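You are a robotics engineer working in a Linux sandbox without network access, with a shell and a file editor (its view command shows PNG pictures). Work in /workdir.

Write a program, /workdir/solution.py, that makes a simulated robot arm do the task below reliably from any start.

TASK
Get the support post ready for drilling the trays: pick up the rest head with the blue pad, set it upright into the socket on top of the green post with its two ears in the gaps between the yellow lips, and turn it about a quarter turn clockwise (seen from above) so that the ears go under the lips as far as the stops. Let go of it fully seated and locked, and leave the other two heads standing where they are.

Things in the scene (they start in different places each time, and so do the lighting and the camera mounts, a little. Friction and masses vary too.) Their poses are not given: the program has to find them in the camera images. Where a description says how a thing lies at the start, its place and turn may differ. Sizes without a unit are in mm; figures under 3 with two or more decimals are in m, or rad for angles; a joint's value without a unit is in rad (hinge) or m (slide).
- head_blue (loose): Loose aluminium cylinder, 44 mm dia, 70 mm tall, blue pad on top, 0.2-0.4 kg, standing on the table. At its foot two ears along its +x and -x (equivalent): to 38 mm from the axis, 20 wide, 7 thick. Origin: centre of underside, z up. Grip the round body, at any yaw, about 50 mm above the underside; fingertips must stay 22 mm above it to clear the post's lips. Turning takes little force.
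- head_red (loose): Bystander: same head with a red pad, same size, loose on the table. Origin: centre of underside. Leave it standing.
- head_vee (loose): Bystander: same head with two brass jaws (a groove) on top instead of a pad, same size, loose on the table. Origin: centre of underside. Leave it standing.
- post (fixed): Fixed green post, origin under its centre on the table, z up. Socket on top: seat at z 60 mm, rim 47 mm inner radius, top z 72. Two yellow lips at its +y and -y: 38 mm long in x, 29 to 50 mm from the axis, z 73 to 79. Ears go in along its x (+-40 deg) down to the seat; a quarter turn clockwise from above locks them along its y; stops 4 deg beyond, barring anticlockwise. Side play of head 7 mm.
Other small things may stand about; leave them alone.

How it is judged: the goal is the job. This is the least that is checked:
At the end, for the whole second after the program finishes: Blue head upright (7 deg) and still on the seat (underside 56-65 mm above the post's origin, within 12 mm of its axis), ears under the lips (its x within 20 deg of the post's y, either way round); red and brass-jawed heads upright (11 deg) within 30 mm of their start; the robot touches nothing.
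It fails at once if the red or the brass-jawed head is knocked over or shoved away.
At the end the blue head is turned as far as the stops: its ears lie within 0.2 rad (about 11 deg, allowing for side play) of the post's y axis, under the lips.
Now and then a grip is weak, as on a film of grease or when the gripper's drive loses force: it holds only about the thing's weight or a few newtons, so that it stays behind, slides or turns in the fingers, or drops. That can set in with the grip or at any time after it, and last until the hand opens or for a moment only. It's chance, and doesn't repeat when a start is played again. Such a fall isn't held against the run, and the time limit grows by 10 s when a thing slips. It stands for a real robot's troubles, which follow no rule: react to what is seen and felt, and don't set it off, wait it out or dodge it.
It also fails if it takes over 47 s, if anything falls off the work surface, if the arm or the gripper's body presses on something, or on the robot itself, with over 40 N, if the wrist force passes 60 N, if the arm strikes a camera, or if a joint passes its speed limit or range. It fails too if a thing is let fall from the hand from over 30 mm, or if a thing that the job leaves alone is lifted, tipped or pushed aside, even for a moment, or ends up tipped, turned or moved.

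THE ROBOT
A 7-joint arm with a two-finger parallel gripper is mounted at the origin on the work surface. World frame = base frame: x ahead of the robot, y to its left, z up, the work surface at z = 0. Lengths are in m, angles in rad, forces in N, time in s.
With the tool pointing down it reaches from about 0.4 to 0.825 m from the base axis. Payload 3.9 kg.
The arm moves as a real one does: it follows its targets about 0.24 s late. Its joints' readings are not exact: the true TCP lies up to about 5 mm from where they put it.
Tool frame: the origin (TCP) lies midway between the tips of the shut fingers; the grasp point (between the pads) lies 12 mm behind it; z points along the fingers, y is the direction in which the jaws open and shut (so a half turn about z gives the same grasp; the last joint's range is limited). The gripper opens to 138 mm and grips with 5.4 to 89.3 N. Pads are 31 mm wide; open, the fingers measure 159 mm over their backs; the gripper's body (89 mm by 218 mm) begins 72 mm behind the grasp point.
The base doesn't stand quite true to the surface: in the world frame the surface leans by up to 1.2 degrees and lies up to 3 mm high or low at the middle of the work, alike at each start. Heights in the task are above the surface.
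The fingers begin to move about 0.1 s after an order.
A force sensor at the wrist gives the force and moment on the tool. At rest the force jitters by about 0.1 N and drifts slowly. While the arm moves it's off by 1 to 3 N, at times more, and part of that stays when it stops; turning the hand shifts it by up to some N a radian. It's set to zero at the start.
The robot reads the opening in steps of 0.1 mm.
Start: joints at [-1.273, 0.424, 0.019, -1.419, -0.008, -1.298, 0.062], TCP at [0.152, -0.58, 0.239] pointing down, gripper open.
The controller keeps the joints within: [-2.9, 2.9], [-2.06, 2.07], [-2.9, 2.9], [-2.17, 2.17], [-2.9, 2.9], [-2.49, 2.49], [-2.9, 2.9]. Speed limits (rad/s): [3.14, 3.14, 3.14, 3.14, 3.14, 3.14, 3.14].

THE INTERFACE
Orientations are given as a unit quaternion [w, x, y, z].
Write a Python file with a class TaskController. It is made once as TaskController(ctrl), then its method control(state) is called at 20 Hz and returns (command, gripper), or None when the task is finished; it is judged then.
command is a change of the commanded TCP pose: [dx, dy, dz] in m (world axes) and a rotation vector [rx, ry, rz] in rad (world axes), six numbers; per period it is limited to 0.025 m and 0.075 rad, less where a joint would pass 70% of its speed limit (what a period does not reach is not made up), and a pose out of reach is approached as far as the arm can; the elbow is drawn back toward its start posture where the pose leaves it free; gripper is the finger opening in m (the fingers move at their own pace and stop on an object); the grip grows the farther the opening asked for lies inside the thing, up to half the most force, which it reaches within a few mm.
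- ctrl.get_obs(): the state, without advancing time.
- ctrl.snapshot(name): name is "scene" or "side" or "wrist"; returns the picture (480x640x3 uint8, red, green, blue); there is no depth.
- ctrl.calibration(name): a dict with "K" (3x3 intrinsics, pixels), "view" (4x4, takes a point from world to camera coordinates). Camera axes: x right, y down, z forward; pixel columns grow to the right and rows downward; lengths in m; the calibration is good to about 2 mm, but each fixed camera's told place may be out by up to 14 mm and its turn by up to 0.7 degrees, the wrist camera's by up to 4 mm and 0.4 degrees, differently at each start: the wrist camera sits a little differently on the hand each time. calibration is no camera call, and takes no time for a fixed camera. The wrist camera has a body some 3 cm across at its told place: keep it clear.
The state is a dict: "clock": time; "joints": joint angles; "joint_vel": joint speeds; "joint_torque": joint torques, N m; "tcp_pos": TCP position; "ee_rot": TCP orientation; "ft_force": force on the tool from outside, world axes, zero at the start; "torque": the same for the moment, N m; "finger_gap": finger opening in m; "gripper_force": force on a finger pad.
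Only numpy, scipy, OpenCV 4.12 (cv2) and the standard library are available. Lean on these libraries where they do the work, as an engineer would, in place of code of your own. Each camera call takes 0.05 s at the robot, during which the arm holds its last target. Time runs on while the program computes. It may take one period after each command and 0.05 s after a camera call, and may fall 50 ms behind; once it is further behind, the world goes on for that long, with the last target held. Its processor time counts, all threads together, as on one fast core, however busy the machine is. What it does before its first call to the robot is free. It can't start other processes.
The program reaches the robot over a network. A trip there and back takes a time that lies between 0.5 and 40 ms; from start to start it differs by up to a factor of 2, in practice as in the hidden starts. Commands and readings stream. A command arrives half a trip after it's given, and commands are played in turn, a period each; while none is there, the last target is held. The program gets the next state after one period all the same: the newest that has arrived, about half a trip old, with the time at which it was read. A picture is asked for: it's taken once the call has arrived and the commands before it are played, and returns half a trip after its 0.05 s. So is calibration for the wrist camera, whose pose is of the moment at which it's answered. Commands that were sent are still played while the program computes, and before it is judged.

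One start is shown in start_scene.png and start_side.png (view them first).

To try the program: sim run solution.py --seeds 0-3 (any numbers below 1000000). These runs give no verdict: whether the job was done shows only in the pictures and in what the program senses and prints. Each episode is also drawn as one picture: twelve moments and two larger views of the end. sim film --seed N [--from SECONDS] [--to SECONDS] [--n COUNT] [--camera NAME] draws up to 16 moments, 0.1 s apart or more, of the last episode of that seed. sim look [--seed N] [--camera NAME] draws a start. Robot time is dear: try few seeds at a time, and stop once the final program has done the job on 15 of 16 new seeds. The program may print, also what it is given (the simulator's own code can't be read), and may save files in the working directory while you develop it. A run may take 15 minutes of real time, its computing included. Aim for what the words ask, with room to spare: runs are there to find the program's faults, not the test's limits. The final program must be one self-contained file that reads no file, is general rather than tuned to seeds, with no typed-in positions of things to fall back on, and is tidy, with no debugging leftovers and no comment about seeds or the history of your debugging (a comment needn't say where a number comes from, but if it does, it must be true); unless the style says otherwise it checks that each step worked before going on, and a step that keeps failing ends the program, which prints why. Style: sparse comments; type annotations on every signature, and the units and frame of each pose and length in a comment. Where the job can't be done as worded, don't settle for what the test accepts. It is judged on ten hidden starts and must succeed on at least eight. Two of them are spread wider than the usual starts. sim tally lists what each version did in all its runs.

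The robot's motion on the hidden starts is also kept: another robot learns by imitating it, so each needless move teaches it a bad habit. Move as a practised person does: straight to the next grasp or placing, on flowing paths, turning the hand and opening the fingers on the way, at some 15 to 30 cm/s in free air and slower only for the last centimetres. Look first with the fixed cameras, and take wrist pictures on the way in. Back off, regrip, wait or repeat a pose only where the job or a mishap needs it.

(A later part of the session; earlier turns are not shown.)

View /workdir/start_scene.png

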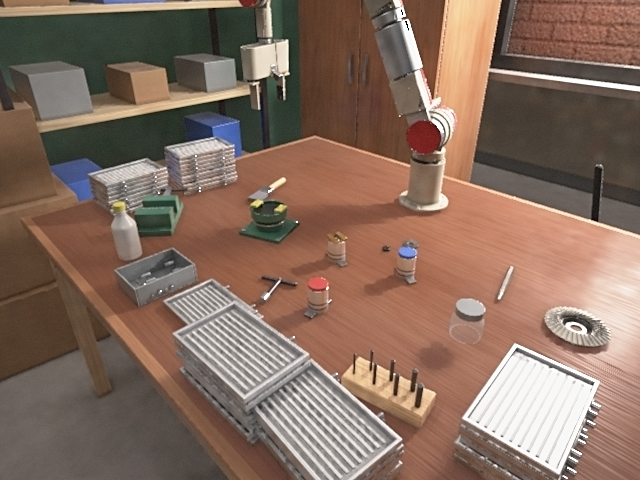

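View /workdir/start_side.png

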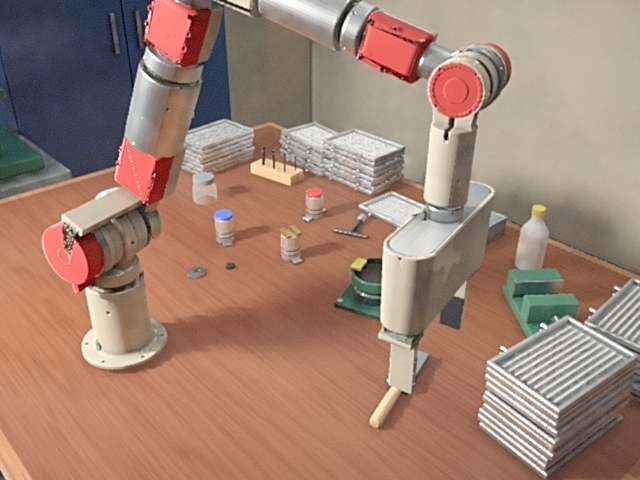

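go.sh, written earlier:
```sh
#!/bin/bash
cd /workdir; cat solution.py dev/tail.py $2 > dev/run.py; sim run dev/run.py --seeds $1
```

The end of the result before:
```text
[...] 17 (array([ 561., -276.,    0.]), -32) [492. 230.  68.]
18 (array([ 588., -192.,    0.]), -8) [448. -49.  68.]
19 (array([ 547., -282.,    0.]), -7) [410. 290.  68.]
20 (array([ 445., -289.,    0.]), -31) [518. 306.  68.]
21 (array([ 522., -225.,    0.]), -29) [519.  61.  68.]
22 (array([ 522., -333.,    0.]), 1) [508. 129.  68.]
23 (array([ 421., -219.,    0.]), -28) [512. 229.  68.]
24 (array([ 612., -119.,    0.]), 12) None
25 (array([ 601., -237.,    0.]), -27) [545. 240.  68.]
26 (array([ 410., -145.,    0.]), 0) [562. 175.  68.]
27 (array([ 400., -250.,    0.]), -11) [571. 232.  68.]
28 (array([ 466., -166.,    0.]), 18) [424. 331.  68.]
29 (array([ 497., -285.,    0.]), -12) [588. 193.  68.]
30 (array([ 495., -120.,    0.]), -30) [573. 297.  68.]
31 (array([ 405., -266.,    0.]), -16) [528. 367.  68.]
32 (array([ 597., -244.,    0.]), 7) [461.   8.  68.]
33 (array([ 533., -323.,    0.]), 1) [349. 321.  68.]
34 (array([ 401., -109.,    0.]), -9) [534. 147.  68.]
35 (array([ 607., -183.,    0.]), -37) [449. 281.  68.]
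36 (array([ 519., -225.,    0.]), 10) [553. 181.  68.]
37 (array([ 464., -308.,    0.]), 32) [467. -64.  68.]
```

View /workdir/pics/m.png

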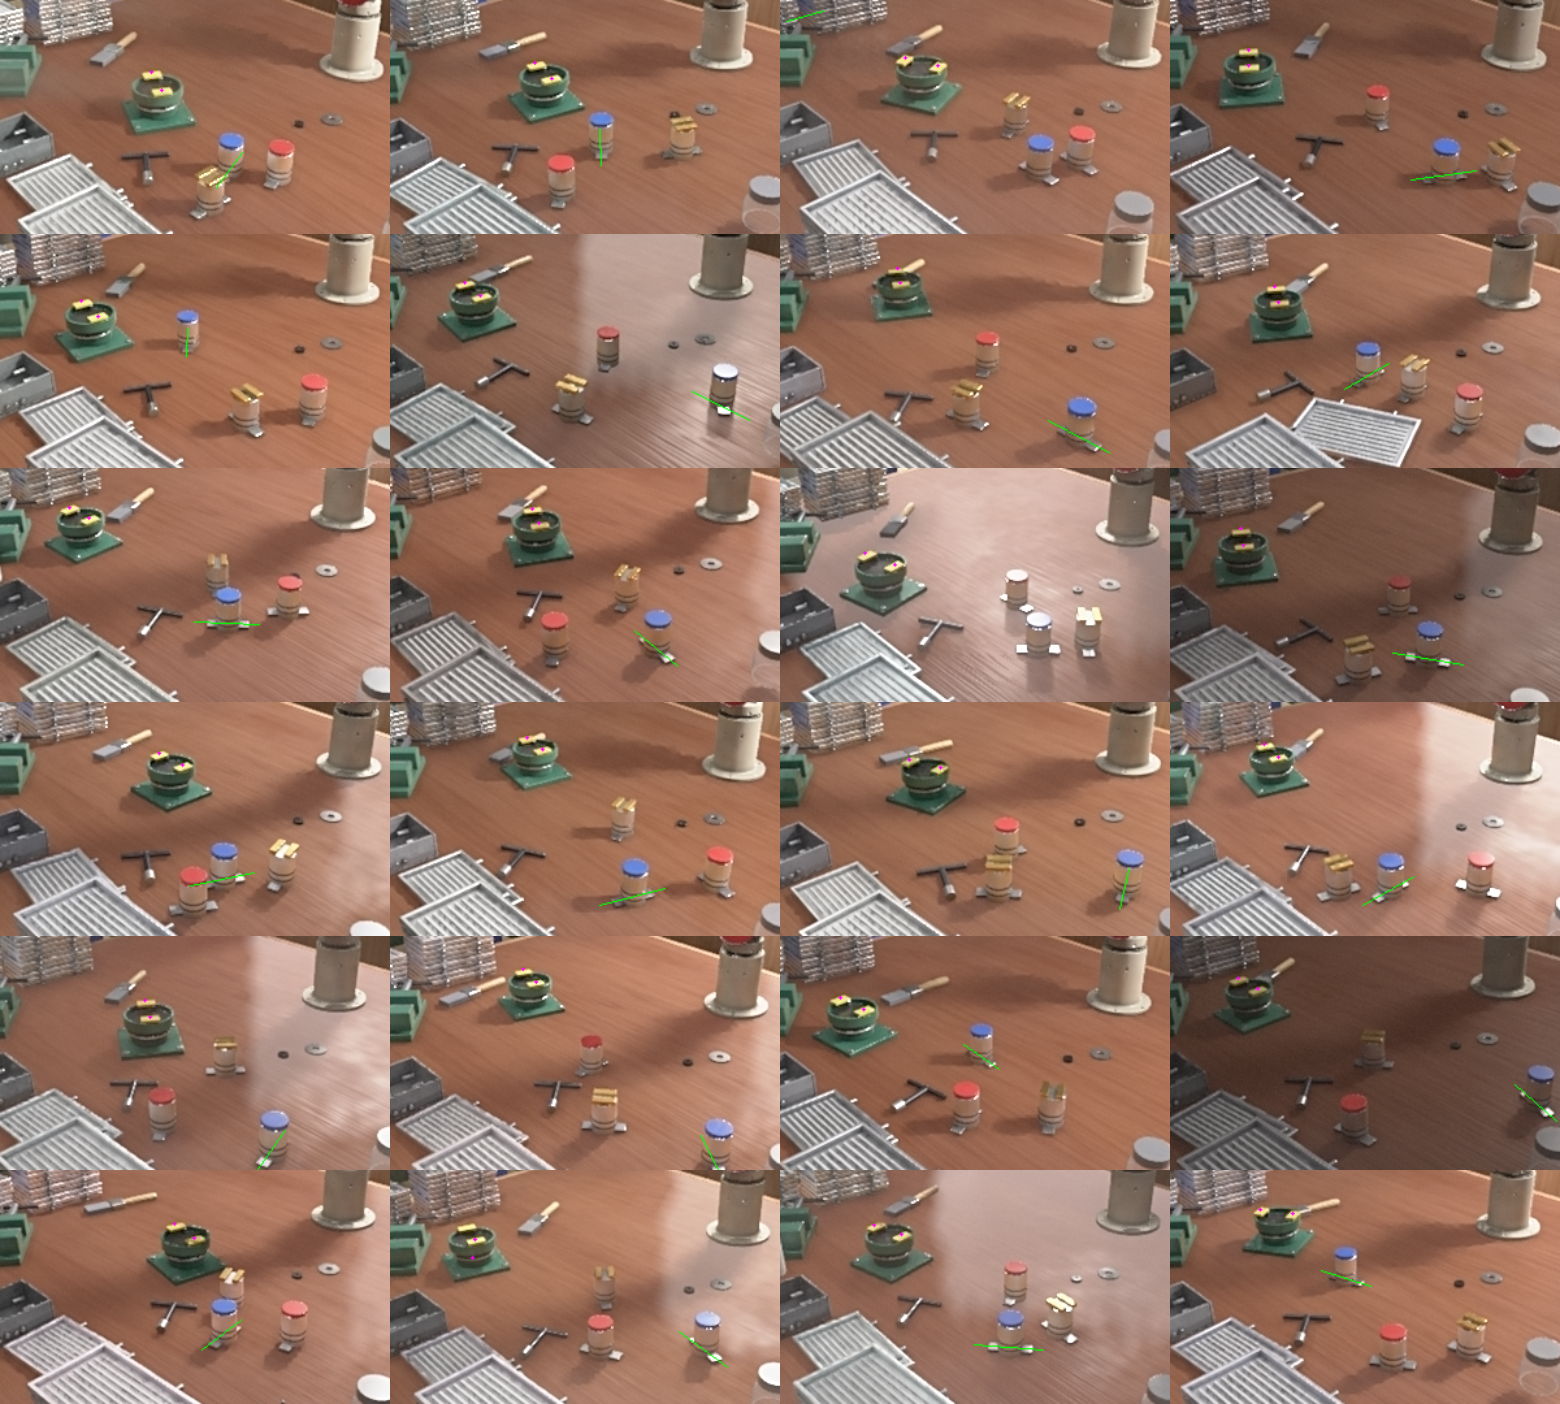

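```bash
cd /workdir; python3 - <<'E'
s=open('solution.py').read()
a=s.index("                lip, seat = view.sample"); b=s.index("def measure_post")
s=s[:a]+'''                *both, seat = view.sample(bright_yellow, np.array([a, b, post.origin + UP * LIP_BOTTOM]))
                if seat < 0.6 * min(both) and np.mean(view.sample(green, around) > 3) > 0.2:
                    found.append((min(both) - seat, post))
        if found:
            return max(found, key=lambda item: item[0])[1]
    return None


'''+s[b:]
a=s.index("def spot_pad"); b=s.index("def measure_head")
s=s[:a]+'''def spot_pads(view: View, height: float) -> list[tuple[float, Array]]:
    """Blue patches of about the pad's size within reach: their contrast and place at a height."""
    _, _, stats, centres = cv2.connectedComponentsWithStats(view.mask(blue, 0.04))
    found = []
    for (_, _, width, tall, area), centre in zip(stats[1:], centres[1:]):
        if area < 15:
            continue
        point = view.on_level(centre, height)
        size = max(width, tall) * view.pixel_size(point)
        if 0.28 < np.hypot(*point[:2]) < 0.87 and point[0] > 0.15 and 0.022 < size < 0.075:
            inner, outer = (view.sample(blue, point + ring(16) * radius) for radius in (0.008, 0.045))
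            found.append((inner.mean() - np.percentile(outer, 75) + inner.mean(), point))
    return found


def spot_head(views: list[View]) -> Placement | None:
    """The upright blue head, roughly, from the patches that the fixed cameras agree on."""
    patches = [(view, *patch) for view in views for patch in spot_pads(view, HEAD_HEIGHT - PAD_THICKNESS / 2)]
    groups = [[patch] for patch in patches]
    groups += [[a, b] for a, b in combinations(patches, 2) if a[0] is not b[0] and np.linalg.norm(a[2] - b[2]) < 0.09]
    if not groups:
        return None
    best = max(groups, key=lambda group: sum(score for _, score, _ in group))
    origins = [np.r_[point[:2], 0.0] for _, _, point in best]
    contrast = sum(ear_contrast(view, origin, []) for (view, _, _), origin in zip(best, origins))
    return Placement(np.mean(origins, axis=0), float(EAR_YAWS[contrast.argmax()]))


'''+s[b:]
a=s.index("        origins, contrast = [], np.zeros"); b=s.index("    def grasp_yaw")
s=s[:a]+'''        views = [self.arm.look(name) for name in ("scene", "side")]
        self.post = self.post or spot_post(views[0]) or spot_post(views[1])
        head = spot_head(views)
        if head is None:
            raise Abort("no blue head in sight")
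        return head

'''+s[b:]
s=s.replace("0.076, 0.030","0.070, 0.030")
open('solution.py','w').write(s)
E
sed -i "s/'spot_pad',/'spot_head',/" dev/tail.py
sed -i 's/o=spot_pad(v,.068); print(i,/h=spot_head([v]); o=h and h.origin; print(i,[round(a) for a,b in spot_pads(v,.068)],/' dev/z.py; python3 dev/z.py; dev/go.sh 22
```

```text
1 [192] (array([ 454., -253.,    0.]), -34) [564. 134.   0.]
2 [245] (array([ 582., -278.,    0.]), 32) [538.  33.   0.]
3 [28, 224] (array([ 403., -329.,    0.]), -28) [623. 128.   0.]
4 [209] (array([ 407., -273.,    0.]), 6) [525. 150.   0.]
6 [151] (array([ 609., -156.,    0.]), -27) [458. -47.   0.]
7 [238] (array([ 545., -240.,    0.]), -17) [540. 266.   0.]
8 [105] (array([ 487., -282.,    0.]), -7) [544.  65.   0.]
9 [20, 111] (array([ 619., -197.,    0.]), -19) [316. 252.   0.]
10 [14, 167] (array([ 602., -137.,    0.]), 23) [666. 187.   0.]
11 [131] (array([ 497., -211.,    0.]), 19) [578. 143.   0.]
12 [212] (array([ 511., -273.,    0.]), -26) [564. 142.   0.]
13 [229] (array([ 508., -347.,    0.]), -34) [518. 176.   0.]
14 [28, 249] (array([504., -77.,   0.]), -23) [535. 165.   0.]
15 [26, 237] (array([ 479., -119.,    0.]), -15) [512.  90.   0.]
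16 [222] (array([ 473., -169.,    0.]), 23) [503. 204.   0.]
17 [247] (array([ 561., -276.,    0.]), -32) [492. 230.   0.]
18 [17, 232] (array([ 588., -192.,    0.]), -8) [447. -49.   0.]
19 [49] (array([ 547., -282.,    0.]), -7) [408. 289.   0.]
20 [22, 246] (array([ 445., -289.,    0.]), -31) [518. 306.   0.]
21 [12, 201] (array([ 522., -225.,    0.]), -29) [519.  61.   0.]
22 [220] (array([ 522., -333.,    0.]), 1) [508. 128.   0.]
23 [212] (array([ 421., -219.,    0.]), -28) [512. 228.   0.]
24 [21, 48] (array([ 612., -119.,    0.]), 12) [529. 235.   0.]
25 [150] (array([ 601., -237.,    0.]), -27) [544. 240.   0.]
26 [18, 4, 213] (array([ 410., -145.,    0.]), 0) [562. 175.   0.]
27 [247] (array([ 400., -250.,    0.]), -11) [570. 232.   0.]
28 [26, 218] (array([ 466., -166.,    0.]), 18) [423. 331.   0.]
29 [18, 215] (array([ 497., -285.,    0.]), -12) [587. 193.   0.]
30 [162] (array([ 495., -120.,    0.]), -30) [573. 297.   0.]
31 [200] (array([ 405., -266.,    0.]), -16) [528. 366.   0.]
32 [17, 226] (array([ 597., -244.,    0.]), 7) [462.   8.   0.]
33 [11, 116] (array([ 533., -323.,    0.]), 1) [348. 321.   0.]
34 [213] (array([ 401., -109.,    0.]), -9) [534. 147.   0.]
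35 [115] (array([ 568., -255.,    0.]), -17) [448. 281.   0.]
36 [164] (array([ 519., -225.,    0.]), 10) [553. 181.   0.]
37 [22, 218, 9, 6, 6, 10] (array([ 464., -308.,    0.]), 32) [468. -64.   0.]
seed 22: ran (15.57 s)
  peaks (forces smoothed over 0.04 s; joint_speed as a share of its limit): {'wrist_N': 11.95, 'joint_speed': 0.69}
  printed:
    id 22951873
      0.19 #1 spot_post [ 597.1 -162.8    0. ] 9.8
          contrast 56 at -18
          contrast 42 at -38
      0.19 #1 spot_head [524.2 209.6   0. ] -18.0
      2.48 #2 spot_post [ 612.8 -166.4    0. ] 10.5
      2.48 #2 measure_post [ 612.  -166.9   -1.6] 10.6
      4.06 #3 measure_head [524.  192.5  -7.6] tool [  1.8  -3.5 165.6]
      4.74 #4 measure_head [523.9 192.5  -8. ] tool [-10.   -7.   92.9]
          contrast 136 at -46
      4.74 #4 measure_ears -46.0
      8.18 #5 measure_head [ 606.4 -155.1  115.5] tool [-0.   1.  40.8]
          contrast 45 at 8
      8.18 #5 measure_ears 8.0
      8.18 #5 measure_post [ 613.7 -168.5   -1.3] 10.4
      10.52 #6 measure_head [ 614.1 -169.    54.5] tool [ 0.1  1.2 40.8]
          contrast 79 at 12
      10.52 #6 measure_ears 12.0
    lock -0.3775876732298948 [-0.4 -0.2  2.7 -0.2 -0.7  0.8]
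      14.25 #7 measure_head [ 610.8 -164.5   53.1] tool [ -4.4   0.3 115.5]
    The blue head is seated and locked.
seed 22 drawn, picture: /workdir/pics/film_6_22.png
1 run
```

```bash
cd /workdir; python3 dev/log.py 22951873 0 8 3; python3 dev/log.py 22951873 8 16 1; python3 dev/pics.py 22951873
```

View /workdir/pics/film_6_22.png

View /workdir/pics/m.png

```text
0.02 [ 154.2 -577.6  246.8  -75.1] v0 e [ 2.1  2.3 -4.2 -0. ] F [ 0.   0.  -0.1] Mz -0.00 g 137.6 0 q7 0.06 pick
0.34 [ 154.2 -577.6  246.8  -75.1] v0 e [-5.3 -3.3 -3.4 -0.6] F [-0.1 -0.3  0.1] Mz -0.01 g 136.5 0 q7 0.06 pick
0.49 [ 154.2 -577.6  247.5  -75.2] v1 e [-31.1 -23.1   0.2  -2.6] F [-0.7 -0.7 -0.1] Mz -0.03 g 103.7 0 q7 0.06 pick
0.64 [ 163.6 -571.9  249.4  -74.5] v7 e [-60.1 -49.6   6.5  -5.1] F [-0.5 -0.2  0.2] Mz -0.01 g 72.8 0 q7 0.07 pick
0.79 [ 186.3 -553.3  246.9  -72.8] v20 e [-67.9 -59.    7.7  -5.9] F [-2.2 -0.4 -1.2] Mz -0.00 g 70.1 0 q7 0.09 pick
0.94 [ 221.3 -526.1  243.5  -70.1] v30 e [-61.8 -60.7   8.1  -5.7] F [-0.7 -0.3 -1. ] Mz -0.01 g 70.0 0 q7 0.12 pick
1.09 [ 253.3 -497.4  240.   -67.3] v29 e [-57.  -61.9   8.3  -5.6] F [ 0.8 -0.4  0.4] Mz -0.02 g 70.0 0 q7 0.15 pick
1.24 [ 282.3 -468.4  236.3  -64.8] v27 e [-53.6 -63.5   8.4  -5.6] F [1.6 0.9 0.5] Mz 0.01 g 70.0 0 q7 0.18 pick
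1.39 [ 309.7 -438.4  232.7  -62.2] v27 e [-50.3 -65.2   8.5  -5.6] F [ 0.1  0.8 -0.7] Mz -0.02 g 70.0 0 q7 0.22 pick
1.54 [ 335.3 -407.7  229.   -59.6] v27 e [-47.  -67.    8.6  -5.6] F [-0.3 -0.8  1.5] Mz -0.00 g 70.0 0 q7 0.25 pick
1.69 [ 359.3 -376.1  225.3  -57.1] v27 e [-43.8 -68.8   8.6  -5.6] F [0.1 0.6 0.7] Mz -0.01 g 70.0 0 q7 0.29 pick
1.84 [ 381.3 -344.1  221.6  -54.6] v26 e [-40.9 -71.    8.6  -5.6] F [-0.5  0.8 -0. ] Mz -0.02 g 70.0 0 q7 0.32 pick
1.99 [ 401.2 -311.8  217.9  -52.1] v25 e [-38.4 -74.    8.7  -5.8] F [-1.2 -0.8 -0.3] Mz -0.01 g 70.0 0 q7 0.36 pick
2.14 [ 420.7 -277.3  214.2  -49.6] v27 e [-34.8 -75.6   8.7  -5.8] F [ 0.9 -0.8  0.1] Mz -0.02 g 70.0 0 q7 0.39 pick
2.29 [ 438.3 -242.3  210.5  -47. ] v26 e [-31.4 -77.5   8.7  -5.8] F [ 1.  -1.3  0.2] Mz -0.01 g 70.0 0 q7 0.43 pick
2.52 [ 462.4 -186.1  204.8  -43. ] v26 e [-21.8 -65.6   7.4  -4.8] F [ 1.2 -0.7  0.7] Mz -0.00 g 70.0 0 q7 0.49 pick
2.67 [ 474.1 -153.5  202.5  -40.5] v23 e [-23.2 -81.7   9.7  -5.5] F [ 0.7 -0.  -0.8] Mz -0.03 g 70.0 0 q7 0.52 pick
2.83 [ 483.7 -124.5  200.8  -39. ] v20 e [-23.3 -98.3  12.4  -6.9] F [ 1.3 -1.2 -0.4] Mz -0.01 g 70.0 0 q7 0.56 pick
2.98 [493.4 -82.1 197.9 -36.5] v29 e [-20.4 -96.9  13.1  -7. ] F [-0.4  0.2  0.6] Mz -0.02 g 70.0 0 q7 0.61 pick
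3.12 [504.1 -36.4 193.  -33.4] v31 e [-14.8 -93.3  11.9  -6.5] F [-0.2 -0.5 -0.5] Mz -0.02 g 70.0 0 q7 0.66 pick
3.27 [508.    4.3 186.7 -30.8] v28 e [-14.5 -95.3   9.4  -6.5] F [ 0.2  0.3 -1.5] Mz -0.02 g 70.0 0 q7 0.70 pick
3.42 [512.9  44.1 182.8 -28.4] v27 e [-11.4 -98.9   9.2  -6.6] F [ 0.6 -1.3 -1.4] Mz -0.02 g 70.0 0 q7 0.75 pick
3.58 [517.4  86.7 179.1 -25.8] v29 e [ -7.3 -93.7   8.7  -6.1] F [ 0.6 -1.4  0.2] Mz -0.01 g 70.0 0 q7 0.79 pick
3.73 [520.6 128.7 175.6 -23.3] v28 e [ -3.7 -73.9   7.1  -4.9] F [ 0.4 -1.3 -0.4] Mz -0.03 g 70.0 0 q7 0.83 pick/until
3.88 [522.3 165.1 172.7 -21.1] v24 e [ -1.9 -44.3   9.9  -3.1] F [ 0.7  0.6 -0.2] Mz -0.01 g 70.0 0 q7 0.86 pick/until
4.11 [518.8 206.6 166.3 -18.1] v18 e [-5.6 -0.1 23.9 -0.1] F [ 0.8 -0.4  0.6] Mz -0.02 g 70.0 0 q7 0.88 pick/until
4.26 [522.2 209.7 158.6 -18. ] v6 e [-3.3 16.9 46.4  0. ] F [ 0.1 -0.4 -0.2] Mz -0.01 g 70.0 0 q7 0.88 pick/until
4.41 [530.1 201.1 142.1 -18.7] v14 e [ 4.5  9.4 53.9 -0.7] F [ 0.5 -0.4  0.2] Mz -0.01 g 70.0 0 q7 0.87 pick/until
4.56 [530.4 186.3 116.7 -19.5] v20 e [ 4.8 -5.3 46.4 -1.4] F [-0.1 -0.2  0.4] Mz -0.01 g 70.0 0 q7 0.86 pick/until
4.79 [530.6 182.6  83.4 -19.4] v14 e [ 5.3 -9.2 29.7 -1.4] F [ 0.9 -1.  -0.3] Mz -0.01 g 70.0 0 q7 0.85 pick/until
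4.94 [528.6 186.5  69.2 -18.9] v10 e [ 4.6 -5.9 26.6 -0.9] F [ 1.1  0.4 -0.3] Mz -0.03 g 70.0 0 q7 0.85 pick/until
5.09 [526.3 189.3  55.3 -18.5] v10 e [ 2.4 -3.2 13.3 -0.5] F [ 0.8 -0.4 -0.4] Mz -0.01 g 70.0 0 q7 0.85 pick/until
5.24 [524.6 191.1  46.5 -18.3] v6 e [ 0.7 -1.4  4.5 -0.3] F [ 0.9 -0.4 -0.4] Mz -0.01 g 70.0 0 q7 0.85 pick/close/until
5.39 [524.  192.4  43.3 -18.2] v2 e [ 0.1 -0.2  1.3 -0.2] F [ 0.9 -0.5  0.3] Mz -0.01 g 69.0 0 q7 0.84 pick/close/until
5.54 [523.2 193.7  42.1 -18.1] v1 e [-0.7  1.2 -0.  -0.1] F [ 0.9 -0.3  2.6] Mz -0.03 g 43.3 45 q7 0.84 carry/until
5.69 [523.2 193.7  42.1 -18.1] v0 e [-0.7  1.2 -6.1 -0.1] F [ 1.1 -0.6  7.7] Mz -0.04 g 43.3 45 q7 0.83 carry/until
5.84 [523.2 193.7  42.  -18.1] v0 e [ -0.8   1.2 -27.8  -0.1] F [ 1.4 -0.6  8. ] Mz -0.05 g 43.4 45 q7 0.82 carry/until
5.99 [517.7 193.   43.7 -17.9] v4 e [ -6.2   0.5 -61.3   0.1] F [-0.  -1.  -5.3] Mz -0.01 g 43.3 45 q7 0.81 carry/until
6.14 [519.3 195.1  66.3 -17.8] v15 e [ -4.6   2.7 -73.8   0.2] F [-0.5 -0.6 -2.6] Mz -0.01 g 43.3 45 q7 0.80 carry/until
6.29 [521.3 194.   97.5 -18. ] v21 e [ -3.7   6.  -64.4  -0.7] F [ 1.3 -0.9 -1.2] Mz -0.01 g 43.3 45 q7 0.79 carry/until
6.44 [521.5 193.6 128.  -17.7] v20 e [ -7.7  22.8 -39.9  -3.1] F [ 0.1 -0.4 -1.8] Mz -0.04 g 43.3 45 q7 0.78 carry/until
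6.59 [522.2 190.3 148.9 -16.3] v14 e [-14.6  50.8 -19.1  -6.6] F [ 0.9 -0.1 -1. ] Mz -0.04 g 43.3 45 q7 0.74 carry/until
6.74 [525.8 177.6 158.5 -13.1] v11 e [-20.4  76.9  -9.5  -9.5] F [ 0.4  0.9 -1.9] Mz -0.03 g 43.3 45 q7 0.66 carry/until
6.89 [534.  148.1 161.6  -8.7] v20 e [-21.7  86.8  -6.4 -11.3] F [ 0.2 -0.7 -2.8] Mz -0.03 g 43.3 45 q7 0.53 carry/until
7.04 [543.5 112.4 163.1  -3.2] v25 e [-21.8  90.5  -4.9 -12. ] F [ 1.  -0.9 -2.8] Mz -0.04 g 43.3 45 q7 0.36 carry/until
7.19 [553.8  73.2 166.5   2.5] v27 e [-20.9  90.6  -1.5 -12.5] F [ 1.1  0.1 -1.4] Mz -0.04 g 43.3 45 q7 0.19 carry/until
7.34 [563.9  31.4 168.1   8.2] v29 e [-20.4  88.1   0.1 -13. ] F [ 1.4 -0.2 -2.2] Mz -0.03 g 43.3 45 q7 0.02 carry/until
7.49 [573.5 -12.2 168.3  14. ] v30 e [-20.4  83.9   0.3 -13.4] F [ 1.1 -1.  -1.6] Mz -0.04 g 43.3 45 q7 -0.16 carry/until
7.64 [582.6 -50.1 168.3  20.3] v26 e [-20.1  82.2   0.3 -12.8] F [ 0.9  0.  -2.2] Mz -0.03 g 43.3 45 q7 -0.33 carry/until
7.79 [592.2 -88.3 168.3  26.4] v26 e [-16.3  68.3   0.3 -10.5] F [ 1.2 -0.5 -2.1] Mz -0.05 g 43.3 45 q7 -0.49 carry/until
7.94 [ 600.4 -123.2  168.2   31.6] v24 e [-10.5  43.3   0.2  -6.8] F [ 1.  -0.6 -1.5] Mz -0.05 g 43.3 45 q7 -0.64 carry/until
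8.04 [ 604.7 -142.1  168.2   34.2] v18 e [-6.5 25.5  0.2 -4.5] F [ 1.7 -0.2 -1.4] Mz -0.05 g 43.3 45 q7 -0.71 carry/until
8.09 [ 606.  -161.1  168.2   36. ] v16 e [-5.2  6.4  0.3 -2.6] F [ 0.4 -0.9 -1.3] Mz -0.03 g 43.3 45 q7 -0.73 seat/until
8.22 [ 606.1 -165.6  168.4   36.5] v12 e [-5.1  1.9  1.5 -2.1] F [ 0.7 -2.2 -1.6] Mz -0.06 g 43.3 45 q7 -0.78 seat/until
8.28 [ 606.8 -166.8  168.3   37. ] v3 e [-4.5  0.7  3.8 -1.7] F [ 1.3 -0.6 -2. ] Mz -0.06 g 43.3 45 q7 -0.79 seat/until
8.32 [ 608.  -167.   168.2   37.4] v2 e [-3.6  0.6  7.5 -1.2] F [ 1.7 -0.3 -2.3] Mz -0.06 g 43.3 45 q7 -0.80 seat/until
8.38 [ 609.1 -166.7  168.    37.7] v2 e [-2.8  0.8 12.4 -0.9] F [ 1.2 -0.5 -2.4] Mz -0.04 g 43.3 45 q7 -0.80 seat/until
8.43 [ 610.1 -166.3  167.5   38. ] v2 e [-2.2  1.3 17.5 -0.6] F [ 0.8 -0.4 -2.1] Mz -0.04 g 43.3 45 q7 -0.81 seat/until
8.47 [ 610.8 -165.5  166.4   38.3] v3 e [-1.8  2.1 21.3 -0.4] F [ 1.7 -0.5 -2.3] Mz -0.04 g 43.3 45 q7 -0.81 seat/until
8.53 [ 611.3 -164.4  164.5   38.5] v4 e [-1.6  3.2 22.9 -0.2] F [ 0.9 -0.7 -2.6] Mz -0.04 g 43.3 45 q7 -0.81 seat/until
8.57 [ 612.  -163.2  162.1   38.7] v5 e [-1.   4.4 23.1  0. ] F [ 0.9 -0.5 -2.1] Mz -0.04 g 43.3 45 q7 -0.82 seat/until
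8.62 [ 613.5 -162.2  159.5   38.8] v6 e [ 0.5  5.5 22.1  0.2] F [ 0.7  2.9 -2. ] Mz -0.05 g 43.3 45 q7 -0.82 seat/until
8.68 [ 616.2 -162.8  156.7   38.9] v8 e [ 3.1  4.8 20.   0.2] F [ 1.8  2.  -1.4] Mz -0.03 g 43.3 45 q7 -0.82 seat/until
8.72 [ 618.9 -163.9  153.2   38.8] v9 e [ 5.8  3.8 16.7  0.2] F [ 2.5 -0.  -1.5] Mz -0.04 g 43.3 45 q7 -0.82 seat/until
8.78 [ 618.5 -164.8  149.4   38.7] v8 e [ 5.4  2.9 12.9  0.1] F [ 2.6  0.1 -2.5] Mz -0.03 g 43.3 45 q7 -0.82 seat/until
8.82 [ 615.9 -165.7  145.7   38.6] v9 e [ 2.8  1.9  9.2 -0. ] F [ 2.1 -0.6 -2.6] Mz -0.05 g 43.3 45 q7 -0.82 seat/until
8.88 [ 613.5 -167.   142.8   38.4] v8 e [ 0.3  0.7  8.  -0.2] F [ 1.8  0.1 -2.3] Mz -0.04 g 43.3 45 q7 -0.82 seat
8.93 [ 612.1 -168.9  140.7   38.3] v6 e [-1.1 -1.3  7.7 -0.4] F [ 1.  -0.6 -3.1] Mz -0.05 g 43.3 45 q7 -0.82 seat
8.97 [ 612.1 -170.3  139.4   38.2] v4 e [-1.  -2.7  8.2 -0.5] F [ 2.  -1.2 -2.8] Mz -0.07 g 43.3 45 q7 -0.82 seat
9.03 [ 612.4 -170.3  138.5   38.2] v2 e [-0.7 -2.6  9.  -0.5] F [ 1.6 -0.5 -2. ] Mz -0.05 g 43.3 45 q7 -0.82 seat
9.07 [ 612.8 -169.4  137.3   38.2] v3 e [-0.4 -1.7  9.5 -0.4] F [ 1.3 -0.7 -2.3] Mz -0.05 g 43.3 45 q7 -0.82 seat
9.12 [ 613.2 -168.1  135.8   38.3] v4 e [ 0.1 -0.4  9.8 -0.3] F [ 1.7  0.3 -1.9] Mz -0.03 g 43.3 45 q7 -0.82 seat
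9.18 [ 613.4 -167.5  134.3   38.4] v3 e [ 0.3  0.2 10.1 -0.2] F [ 1.4  1.  -2.3] Mz -0.04 g 43.3 45 q7 -0.83 seat
9.22 [ 613.3 -167.5  132.7   38.4] v3 e [ 0.2  0.2 10.2 -0.2] F [ 2. -0. -2.] Mz -0.05 g 43.3 45 q7 -0.83 seat
9.28 [ 613.2 -167.8  131.1   38.4] v3 e [ 0.  -0.2 10.4 -0.3] F [ 1.6 -0.1 -2.2] Mz -0.04 g 43.3 45 q7 -0.83 seat
9.32 [ 613.  -168.2  129.4   38.3] v3 e [-0.1 -0.5 10.4 -0.3] F [ 1.7 -0.2 -2.2] Mz -0.07 g 43.3 45 q7 -0.83 seat
9.38 [ 613.  -168.2  127.7   38.3] v3 e [-0.2 -0.5 10.5 -0.3] F [ 1.6 -0.5 -2. ] Mz -0.06 g 43.3 45 q7 -0.83 seat
9.43 [ 613.  -168.1  126.    38.3] v3 e [-0.1 -0.4 10.5 -0.3] F [ 1.7 -0.5 -1.9] Mz -0.05 g 43.3 45 q7 -0.83 seat
9.47 [ 613.  -168.   124.3   38.3] v3 e [-0.1 -0.4 10.5 -0.3] F [ 1.8 -0.  -1.8] Mz -0.05 g 43.3 45 q7 -0.83 seat
9.53 [ 613.  -168.   122.5   38.3] v4 e [-0.1 -0.3  9.3 -0.3] F [ 1.6  0.  -2.3] Mz -0.07 g 43.3 45 q7 -0.83 seat
9.57 [ 613.  -168.   120.8   38.3] v3 e [-0.1 -0.4  8.2 -0.3] F [ 1.4 -0.1 -1.9] Mz -0.05 g 43.3 45 q7 -0.83 seat
9.62 [ 613.  -168.   119.    38.3] v3 e [-0.1 -0.4  7.1 -0.3] F [ 1.5 -0.2 -2.2] Mz -0.04 g 43.3 45 q7 -0.83 seat
9.68 [ 613.  -168.   117.4   38.3] v3 e [-0.1 -0.4  6.  -0.3] F [ 1.5  0.1 -2.6] Mz -0.05 g 43.3 45 q7 -0.83 seat
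9.72 [ 612.9 -168.   115.9   38.3] v3 e [-0.2 -0.4  5.2 -0.3] F [ 1.1 -0.3 -2.1] Mz -0.03 g 43.3 45 q7 -0.83 seat
9.78 [ 612.9 -168.   114.8   38.3] v2 e [-0.2 -0.4  4.6 -0.3] F [ 1.4 -0.1 -2.3] Mz -0.04 g 43.3 45 q7 -0.83 seat
9.82 [ 613.  -168.1  113.8   38.3] v2 e [-0.2 -0.4  4.2 -0.3] F [ 1.2 -0.4 -2. ] Mz -0.05 g 43.3 45 q7 -0.84 seat
9.88 [ 613.  -168.1  112.9   38.3] v2 e [-0.2 -0.4  4.  -0.3] F [ 1.4 -0.1 -2.1] Mz -0.07 g 43.3 45 q7 -0.84 seat
9.93 [ 613.  -168.1  112.1   38.3] v2 e [-0.2 -0.4  3.7 -0.3] F [ 1.6 -0.1 -2.4] Mz -0.05 g 43.3 45 q7 -0.84 seat
9.97 [ 613.  -168.1  111.4   38.3] v1 e [-0.2 -0.5  3.6 -0.3] F [ 1.9 -0.3 -2.2] Mz -0.05 g 43.3 45 q7 -0.84 seat
10.03 [ 613.  -168.1  110.7   38.3] v1 e [-0.1 -0.4  3.5 -0.3] F [ 1.8 -0.3 -2.1] Mz -0.05 g 43.3 45 q7 -0.84 seat
10.07 [ 613.  -168.1  110.    38.3] v1 e [-0.1 -0.5  3.5 -0.3] F [ 1.8 -0.4 -2.1] Mz -0.06 g 43.3 45 q7 -0.84 seat
10.12 [ 613.  -168.1  109.4   38.3] v1 e [-0.1 -0.5  3.4 -0.3] F [ 1.8 -0.1 -2.2] Mz -0.05 g 43.3 45 q7 -0.84 seat
10.18 [ 613.  -168.1  108.8   38.3] v1 e [-0.2 -0.5  3.4 -0.3] F [ 1.6  0.1 -2.1] Mz -0.06 g 43.3 45 q7 -0.84 seat
10.22 [ 613.  -168.1  108.1   38.3] v1 e [-0.1 -0.5  3.4 -0.3] F [ 1.5  0.3 -2.3] Mz -0.04 g 43.3 45 q7 -0.84 seat
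10.28 [ 613.  -168.1  107.6   38.3] v1 e [-0.2 -0.5  3.4 -0.3] F [ 1.6 -0.  -0. ] Mz -0.05 g 43.3 45 q7 -0.84 seat
10.32 [ 613.  -168.1  107.5   38.3] v0 e [-0.1 -0.4  4.  -0.3] F [1.  0.  1.1] Mz -0.07 g 43.3 45 q7 -0.84 seat
10.38 [ 613.1 -168.1  107.4   38.2] v0 e [ 0.  -0.5  0.  -0.4] F [0.5 0.3 4.2] Mz -0.06 g 43.3 45 q7 -0.84 seat
10.43 [ 613.4 -168.2  107.4   38.2] v0 e [ 0.2 -0.6 -0.1 -0.3] F [-0.4  0.8  7.1] Mz -0.06 g 43.3 45 q7 -0.84 lock
10.57 [ 613.3 -168.2  107.4   38.2] v0 e [ 0.2 -0.5 -0.  -0.1] F [0.1 0.8 8.8] Mz -0.06 g 43.3 45 q7 -0.84 lock
10.62 [ 613.3 -168.2  107.4   38.3] v0 e [ 0.2 -0.5 -0.1  0.6] F [0.3 0.6 8.4] Mz -0.06 g 43.3 45 q7 -0.84 lock
10.67 [ 613.3 -168.2  107.4   38.2] v0 e [ 0.2 -0.6 -0.1  1.9] F [0.6 0.7 8. ] Mz -0.06 g 43.3 45 q7 -0.84 lock
10.72 [ 613.3 -168.2  107.4   38.2] v0 e [ 0.2 -0.5 -0.   3.8] F [1.  0.6 7.8] Mz -0.03 g 43.3 45 q7 -0.84 lock
10.77 [ 613.3 -168.2  107.4   38.2] v0 e [ 0.2 -0.5 -0.   6.4] F [1.4 0.4 7.4] Mz -0.05 g 43.3 45 q7 -0.84 lock
10.82 [ 613.2 -168.2  107.4   38. ] v0 e [ 0.1 -0.6 -0.   9.5] F [ 1.9 -0.1  7. ] Mz -0.02 g 43.3 45 q7 -0.84 lock
10.87 [ 613.1 -168.4  107.4   37.3] v0 e [-0.1 -0.7  0.  12.1] F [ 1.5 -0.2  6. ] Mz -0.02 g 43.3 45 q7 -0.83 lock
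10.92 [ 612.8 -168.6  107.4   36.3] v1 e [-0.4 -0.9 -0.  14.3] F [ 1.9 -0.6  7.4] Mz -0.03 g 43.3 45 q7 -0.82 lock
10.97 [ 612.4 -168.7  107.4   34.8] v1 e [-0.8 -1.1 -0.1 16.2] F [ 1.2 -1.   9.3] Mz -0.00 g 43.3 45 q7 -0.79 lock
11.02 [ 611.8 -168.9  107.4   32.8] v1 e [-1.3 -1.2 -0.1 17.7] F [ 1.2 -0.3 10.3] Mz 0.01 g 43.3 45 q7 -0.76 lock
11.07 [ 611.3 -169.   107.3   30.5] v1 e [-1.8 -1.3 -0.1 18.8] F [ 2.3  0.1 11.1] Mz 0.00 g 43.3 45 q7 -0.73 lock
11.12 [ 611.  -169.   107.3   27.9] v1 e [-2.2 -1.4 -0.1 19.7] F [ 0.7 -0.8 11.9] Mz -0.00 g 43.3 45 q7 -0.69 lock
11.17 [ 610.9 -169.   107.3   25.1] v0 e [-2.3 -1.4 -0.1 20.3] F [ 1.  -0.3 11.9] Mz -0.01 g 43.3 45 q7 -0.65 lock
11.22 [ 610.8 -168.9  107.3   22.1] v0 e [-2.3 -1.3 -0.1 20.7] F [ 0.7 -0.2 12. ] Mz -0.01 g 43.3 45 q7 -0.60 lock
11.27 [ 610.7 -168.9  107.3   19. ] v0 e [-2.4 -1.3 -0.2 21. ] F [ 0.8 -0.3 12.5] Mz -0.01 g 43.3 45 q7 -0.55 lock
11.32 [ 610.7 -168.8  107.3   15.8] v0 e [-2.4 -1.2 -0.2 21.2] F [-0.4 -0.5 11.9] Mz 0.01 g 43.3 45 q7 -0.50 lock
11.37 [ 610.8 -168.7  107.2   12.5] v0 e [-2.4 -1.1 -0.2 21.4] F [-0.1  0.2 12.4] Mz 0.01 g 43.3 45 q7 -0.45 lock
11.42 [ 610.8 -168.7  107.3    9.1] v0 e [-2.3 -1.  -0.2 21.5] F [ 0.5 -0.1 12.3] Mz 0.01 g 43.3 45 q7 -0.40 lock
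11.47 [ 610.9 -168.5  107.3    5.8] v0 e [-2.3 -0.9 -0.2 21.6] F [ 0.2 -0.8 10.9] Mz 0.01 g 43.3 45 q7 -0.35 lock
11.52 [ 610.9 -168.5  107.3    2.4] v0 e [-2.2 -0.8 -0.2 21.6] F [ 0.1 -0.1 10.9] Mz 0.00 g 43.3 45 q7 -0.30 lock
11.57 [ 611.  -168.4  107.2   -1. ] v0 e [-2.2 -0.7 -0.2 21.7] F [ 0.8 -0.2 10.9] Mz 0.02 g 43.3 45 q7 -0.25 lock
11.62 [ 611.  -168.3  107.2   -4.4] v0 e [-2.1 -0.6 -0.2 21.7] F [-0.5  0.6 11.8] Mz -0.00 g 43.3 45 q7 -0.19 lock
11.67 [ 611.1 -168.2  107.2   -7.9] v0 e [-2.  -0.5 -0.2 21.7] F [ 0.1 -0.1 11.7] Mz 0.02 g 43.3 45 q7 -0.14 lock
11.72 [ 611.2 -168.1  107.2  -11.3] v0 e [-2.  -0.4 -0.2 21.5] F [ 0.3 -0.  11.4] Mz 0.02 g 43.3 45 q7 -0.09 lock
11.77 [ 611.3 -168.   107.2  -14.7] v0 e [-1.9 -0.3 -0.2 21.1] F [ 0.7 -0.1 11.4] Mz -0.00 g 43.3 45 q7 -0.03 lock
11.82 [ 611.3 -167.9  107.2  -18.1] v0 e [-1.8 -0.3 -0.2 20.3] F [ 0.8 -0.1 11.6] Mz 0.03 g 43.3 45 q7 0.02 lock
11.87 [ 611.5 -167.8  107.2  -21.5] v0 e [-1.7 -0.1 -0.2 19.2] F [ 0.  -0.3 11.7] Mz 0.03 g 43.3 45 q7 0.08 lock
11.92 [ 611.6 -167.7  107.2  -24.9] v0 e [-1.6 -0.1 -0.2 17.7] F [-0.1 -0.1 12.4] Mz 0.01 g 43.3 45 q7 0.13 lock
11.97 [ 611.7 -167.6  107.2  -28.1] v0 e [-1.5  0.  -0.2 16.7] F [ 0.2  0.4 11.6] Mz 0.04 g 43.3 45 q7 0.18 lock
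12.02 [ 611.8 -167.5  107.2  -31.1] v0 e [-1.4  0.2 -0.2 15.5] F [-0.4  0.4 11.2] Mz 0.01 g 43.3 45 q7 0.23 lock
12.07 [ 611.8 -167.3  107.2  -33.9] v0 e [-1.3  0.4 -0.3 14.2] F [-0.1  0.1 11. ] Mz 0.00 g 43.3 45 q7 0.27 lock
12.12 [ 611.9 -167.   107.2  -36.5] v1 e [-1.2  0.6 -0.2 12.8] F [ 0.   0.6 11. ] Mz 0.02 g 43.3 45 q7 0.31 lock
12.17 [ 612.  -166.8  107.2  -38.9] v0 e [-1.1  0.8 -0.3 11.3] F [ 0.3  0.7 10.8] Mz 0.02 g 43.3 45 q7 0.35 lock
12.22 [ 612.1 -166.5  107.2  -41.1] v1 e [-1.   1.1 -0.2  9.9] F [-0.4 -0.1 10.8] Mz 0.02 g 43.3 45 q7 0.39 lock
12.27 [ 612.2 -166.3  107.2  -43.1] v1 e [-1.   1.4 -0.3  8.8] F [ 0.1 -0.  10.2] Mz 0.01 g 43.3 45 q7 0.42 lock
12.32 [ 612.3 -166.   107.2  -44.8] v0 e [-0.9  1.6 -0.3  7.9] F [ 0.1 -0.3 10.4] Mz 0.02 g 43.3 45 q7 0.45 lock
12.37 [ 612.3 -165.9  107.2  -46.4] v0 e [-0.8  1.8 -0.2  7.3] F [-0.3  0.  10.7] Mz 0.02 g 43.3 45 q7 0.48 lock
12.42 [ 612.4 -165.6  107.2  -47.7] v0 e [-0.7  2.  -0.3  6.8] F [-0.5  0.1 10.7] Mz 0.01 g 43.3 45 q7 0.50 lock
12.47 [ 612.5 -165.5  107.2  -48.9] v0 e [-0.6  2.2 -0.3  6.4] F [-0.9  0.3 10.8] Mz 0.03 g 43.3 45 q7 0.52 lock
12.52 [ 612.6 -165.3  107.2  -50. ] v0 e [-0.6  2.3 -0.3  6.2] F [-0.4  0.2 10.8] Mz 0.04 g 43.3 45 q7 0.54 lock
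12.57 [ 612.7 -165.2  107.2  -51. ] v0 e [-0.5  2.4 -0.2  6. ] F [-0.3  0.6 11.2] Mz 0.02 g 43.3 45 q7 0.56 lock
12.62 [ 612.7 -165.1  107.2  -52. ] v0 e [-0.4  2.5 -0.3  5.9] F [-0.   0.4 10.6] Mz 0.02 g 43.3 45 q7 0.58 lock
12.67 [ 612.8 -165.1  107.2  -53. ] v0 e [-0.3  2.6 -0.3  5.8] F [-0.2  0.4 10.6] Mz 0.03 g 43.3 45 q7 0.59 lock
12.72 [ 612.9 -165.   107.2  -53.9] v0 e [-0.3  2.7 -0.3  5.7] F [-0.2  0.6 10.9] Mz 0.04 g 43.3 45 q7 0.61 lock
12.77 [ 613.  -164.9  107.2  -54.8] v0 e [-0.2  2.8 -0.3  5.7] F [-0.3  0.6 10.6] Mz 0.03 g 43.3 45 q7 0.62 lock
12.82 [ 613.1 -164.8  107.2  -55.7] v0 e [-0.1  2.9 -0.2  5.7] F [-0.3  0.6 10.4] Mz 0.04 g 43.3 45 q7 0.64 lock
12.87 [ 613.1 -164.7  107.2  -56.5] v0 e [-0.   2.9 -0.3  5.7] F [-0.7  0.8 10.5] Mz 0.10 g 43.3 45 q7 0.66 lock
12.92 [ 612.7 -164.6  107.2  -57.4] v1 e [-0.4  3.  -0.2  5.7] F [-1.3  0.3 10.4] Mz 0.15 g 43.3 45 q7 0.67 lock
12.97 [ 612.7 -164.6  107.2  -57.7] v0 e [-0.4  3.  -0.2  1.3] F [-0.6  0.6 10.7] Mz 0.71 g 43.3 45 q7 0.68 withdraw/until
13.02 [ 612.8 -164.6  107.2  -58. ] v0 e [-0.3  3.1 -0.2 -0.3] F [-0.7 -0.2  9.6] Mz 1.14 g 43.3 45 q7 0.68 withdraw/until
13.07 [ 613.  -164.5  107.3  -58.2] v0 e [-0.2  3.2 -0.2 -0.5] F [-1.  -0.1  8.2] Mz 1.37 g 43.3 45 q7 0.69 withdraw/until
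13.12 [ 613.2 -164.5  107.1  -59.9] v1 e [ 0.1  3.2 -0.4 -2.2] F [-1.1 -2.5  2.8] Mz -0.02 g 44.4 0 q7 0.73 withdraw/until
13.17 [ 613.6 -163.7  104.5  -60.3] v5 e [ 0.5  4.  -3.  -2.6] F [ 0.8  1.6 -1.5] Mz -0.01 g 52.6 0 q7 0.73 withdraw/until
13.22 [ 613.4 -165.4  104.5  -60. ] v3 e [ 0.2  2.3 -3.6 -2.3] F [ 0.   0.4 -0.6] Mz -0.00 g 63.0 0 q7 0.72 withdraw/until
13.27 [ 613.2 -168.   104.8  -59.4] v5 e [ 0.1 -0.4 -4.9 -1.7] F [-0.1 -0.5  1.8] Mz 0.02 g 67.6 0 q7 0.71 withdraw/until
13.32 [ 612.9 -170.3  102.9  -59.3] v6 e [-0.2 -2.6 -9.8 -1.5] F [-0.  -0.4 -2. ] Mz -0.02 g 69.1 0 q7 0.71 withdraw/until
13.37 [ 613.2 -171.2  103.4  -59. ] v2 e [  0.1  -3.6 -13.7  -1.3] F [-0.6 -1.1  0.4] Mz 0.00 g 69.7 0 q7 0.71 withdraw/until
13.42 [ 614.1 -170.2  104.1  -58.7] v3 e [  1.   -2.5 -19.   -1. ] F [ 0.4 -0.2  0.5] Mz -0.01 g 69.9 0 q7 0.71 withdraw/until
13.47 [ 613.5 -169.1  104.5  -58.5] v3 e [  0.3  -1.5 -25.9  -0.8] F [-0.1 -0.1 -1.3] Mz -0.01 g 70.0 0 q7 0.71 withdraw/until
13.52 [ 612.9 -169.   106.2  -58.3] v4 e [ -0.2  -1.3 -32.5  -0.6] F [ 0.  -0.8 -0.5] Mz -0.03 g 70.0 0 q7 0.71 withdraw/until
13.57 [ 612.3 -169.   108.7  -58.2] v5 e [ -0.8  -1.3 -38.7  -0.5] F [ 0.2 -0.7 -0.2] Mz -0.02 g 70.0 0 q7 0.71 withdraw/until
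13.62 [ 610.7 -168.4  111.7  -58.2] v7 e [ -2.5  -0.8 -44.5  -0.4] F [ 0.2 -0.  -0.5] Mz -0.02 g 70.0 0 q7 0.71 withdraw/until
13.67 [ 608.7 -167.8  115.6  -58.1] v9 e [ -4.4  -0.2 -48.9  -0.4] F [-0.1 -0.6 -1.1] Mz -0.01 g 70.0 0 q7 0.71 withdraw/until
13.72 [ 607.4 -167.2  121.4  -58.1] v12 e [ -5.8   0.4 -50.4  -0.4] F [-0.6  0.2 -1. ] Mz 0.00 g 70.0 0 q7 0.71 withdraw/until
13.77 [ 607.8 -167.2  128.8  -58.1] v15 e [ -5.3   0.5 -49.   -0.3] F [-0.7  1.3 -1.4] Mz -0.01 g 70.0 0 q7 0.72 withdraw/until
13.82 [ 609.8 -167.6  136.9  -58.1] v17 e [ -3.4   0.1 -45.3  -0.3] F [-0.8  0.7  0.2] Mz -0.01 g 70.0 0 q7 0.72 withdraw/until
13.87 [ 612.  -168.1  145.1  -58. ] v17 e [ -1.2  -0.4 -40.   -0.3] F [-0.1  0.8  0.1] Mz -0.00 g 70.0 0 q7 0.72 withdraw/until
13.92 [ 613.7 -168.5  153.1  -58. ] v16 e [  0.5  -0.8 -33.6  -0.3] F [ 1.7 -0.6  0.5] Mz 0.00 g 70.0 0 q7 0.73 withdraw/until
13.97 [ 613.6 -168.3  160.5  -58. ] v15 e [  0.5  -0.7 -26.9  -0.3] F [-0.  -0.5  0.9] Mz -0.02 g 70.0 0 q7 0.73 withdraw/until
14.02 [ 613.5 -168.3  166.8  -58. ] v13 e [  0.3  -0.7 -20.7  -0.3] F [-0.1 -0.4  0.4] Mz -0.01 g 70.0 0 q7 0.73 withdraw/until
14.07 [ 613.5 -168.3  172.1  -58. ] v11 e [  0.4  -0.6 -15.3  -0.3] F [ 0.2 -0.9  0.3] Mz -0.00 g 70.0 0 q7 0.73 withdraw/until
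14.12 [ 613.4 -168.2  176.3  -58. ] v8 e [  0.3  -0.6 -11.1  -0.3] F [ 0.3 -0.2  0.6] Mz -0.00 g 70.0 0 q7 0.74 withdraw/until
14.17 [ 613.1 -168.1  182.7  -58. ] v6 e [-0.  -0.5 -4.7 -0.3] F [-0.4 -0.5  0.8] Mz -0.00 g 70.0 0 q7 0.74
```

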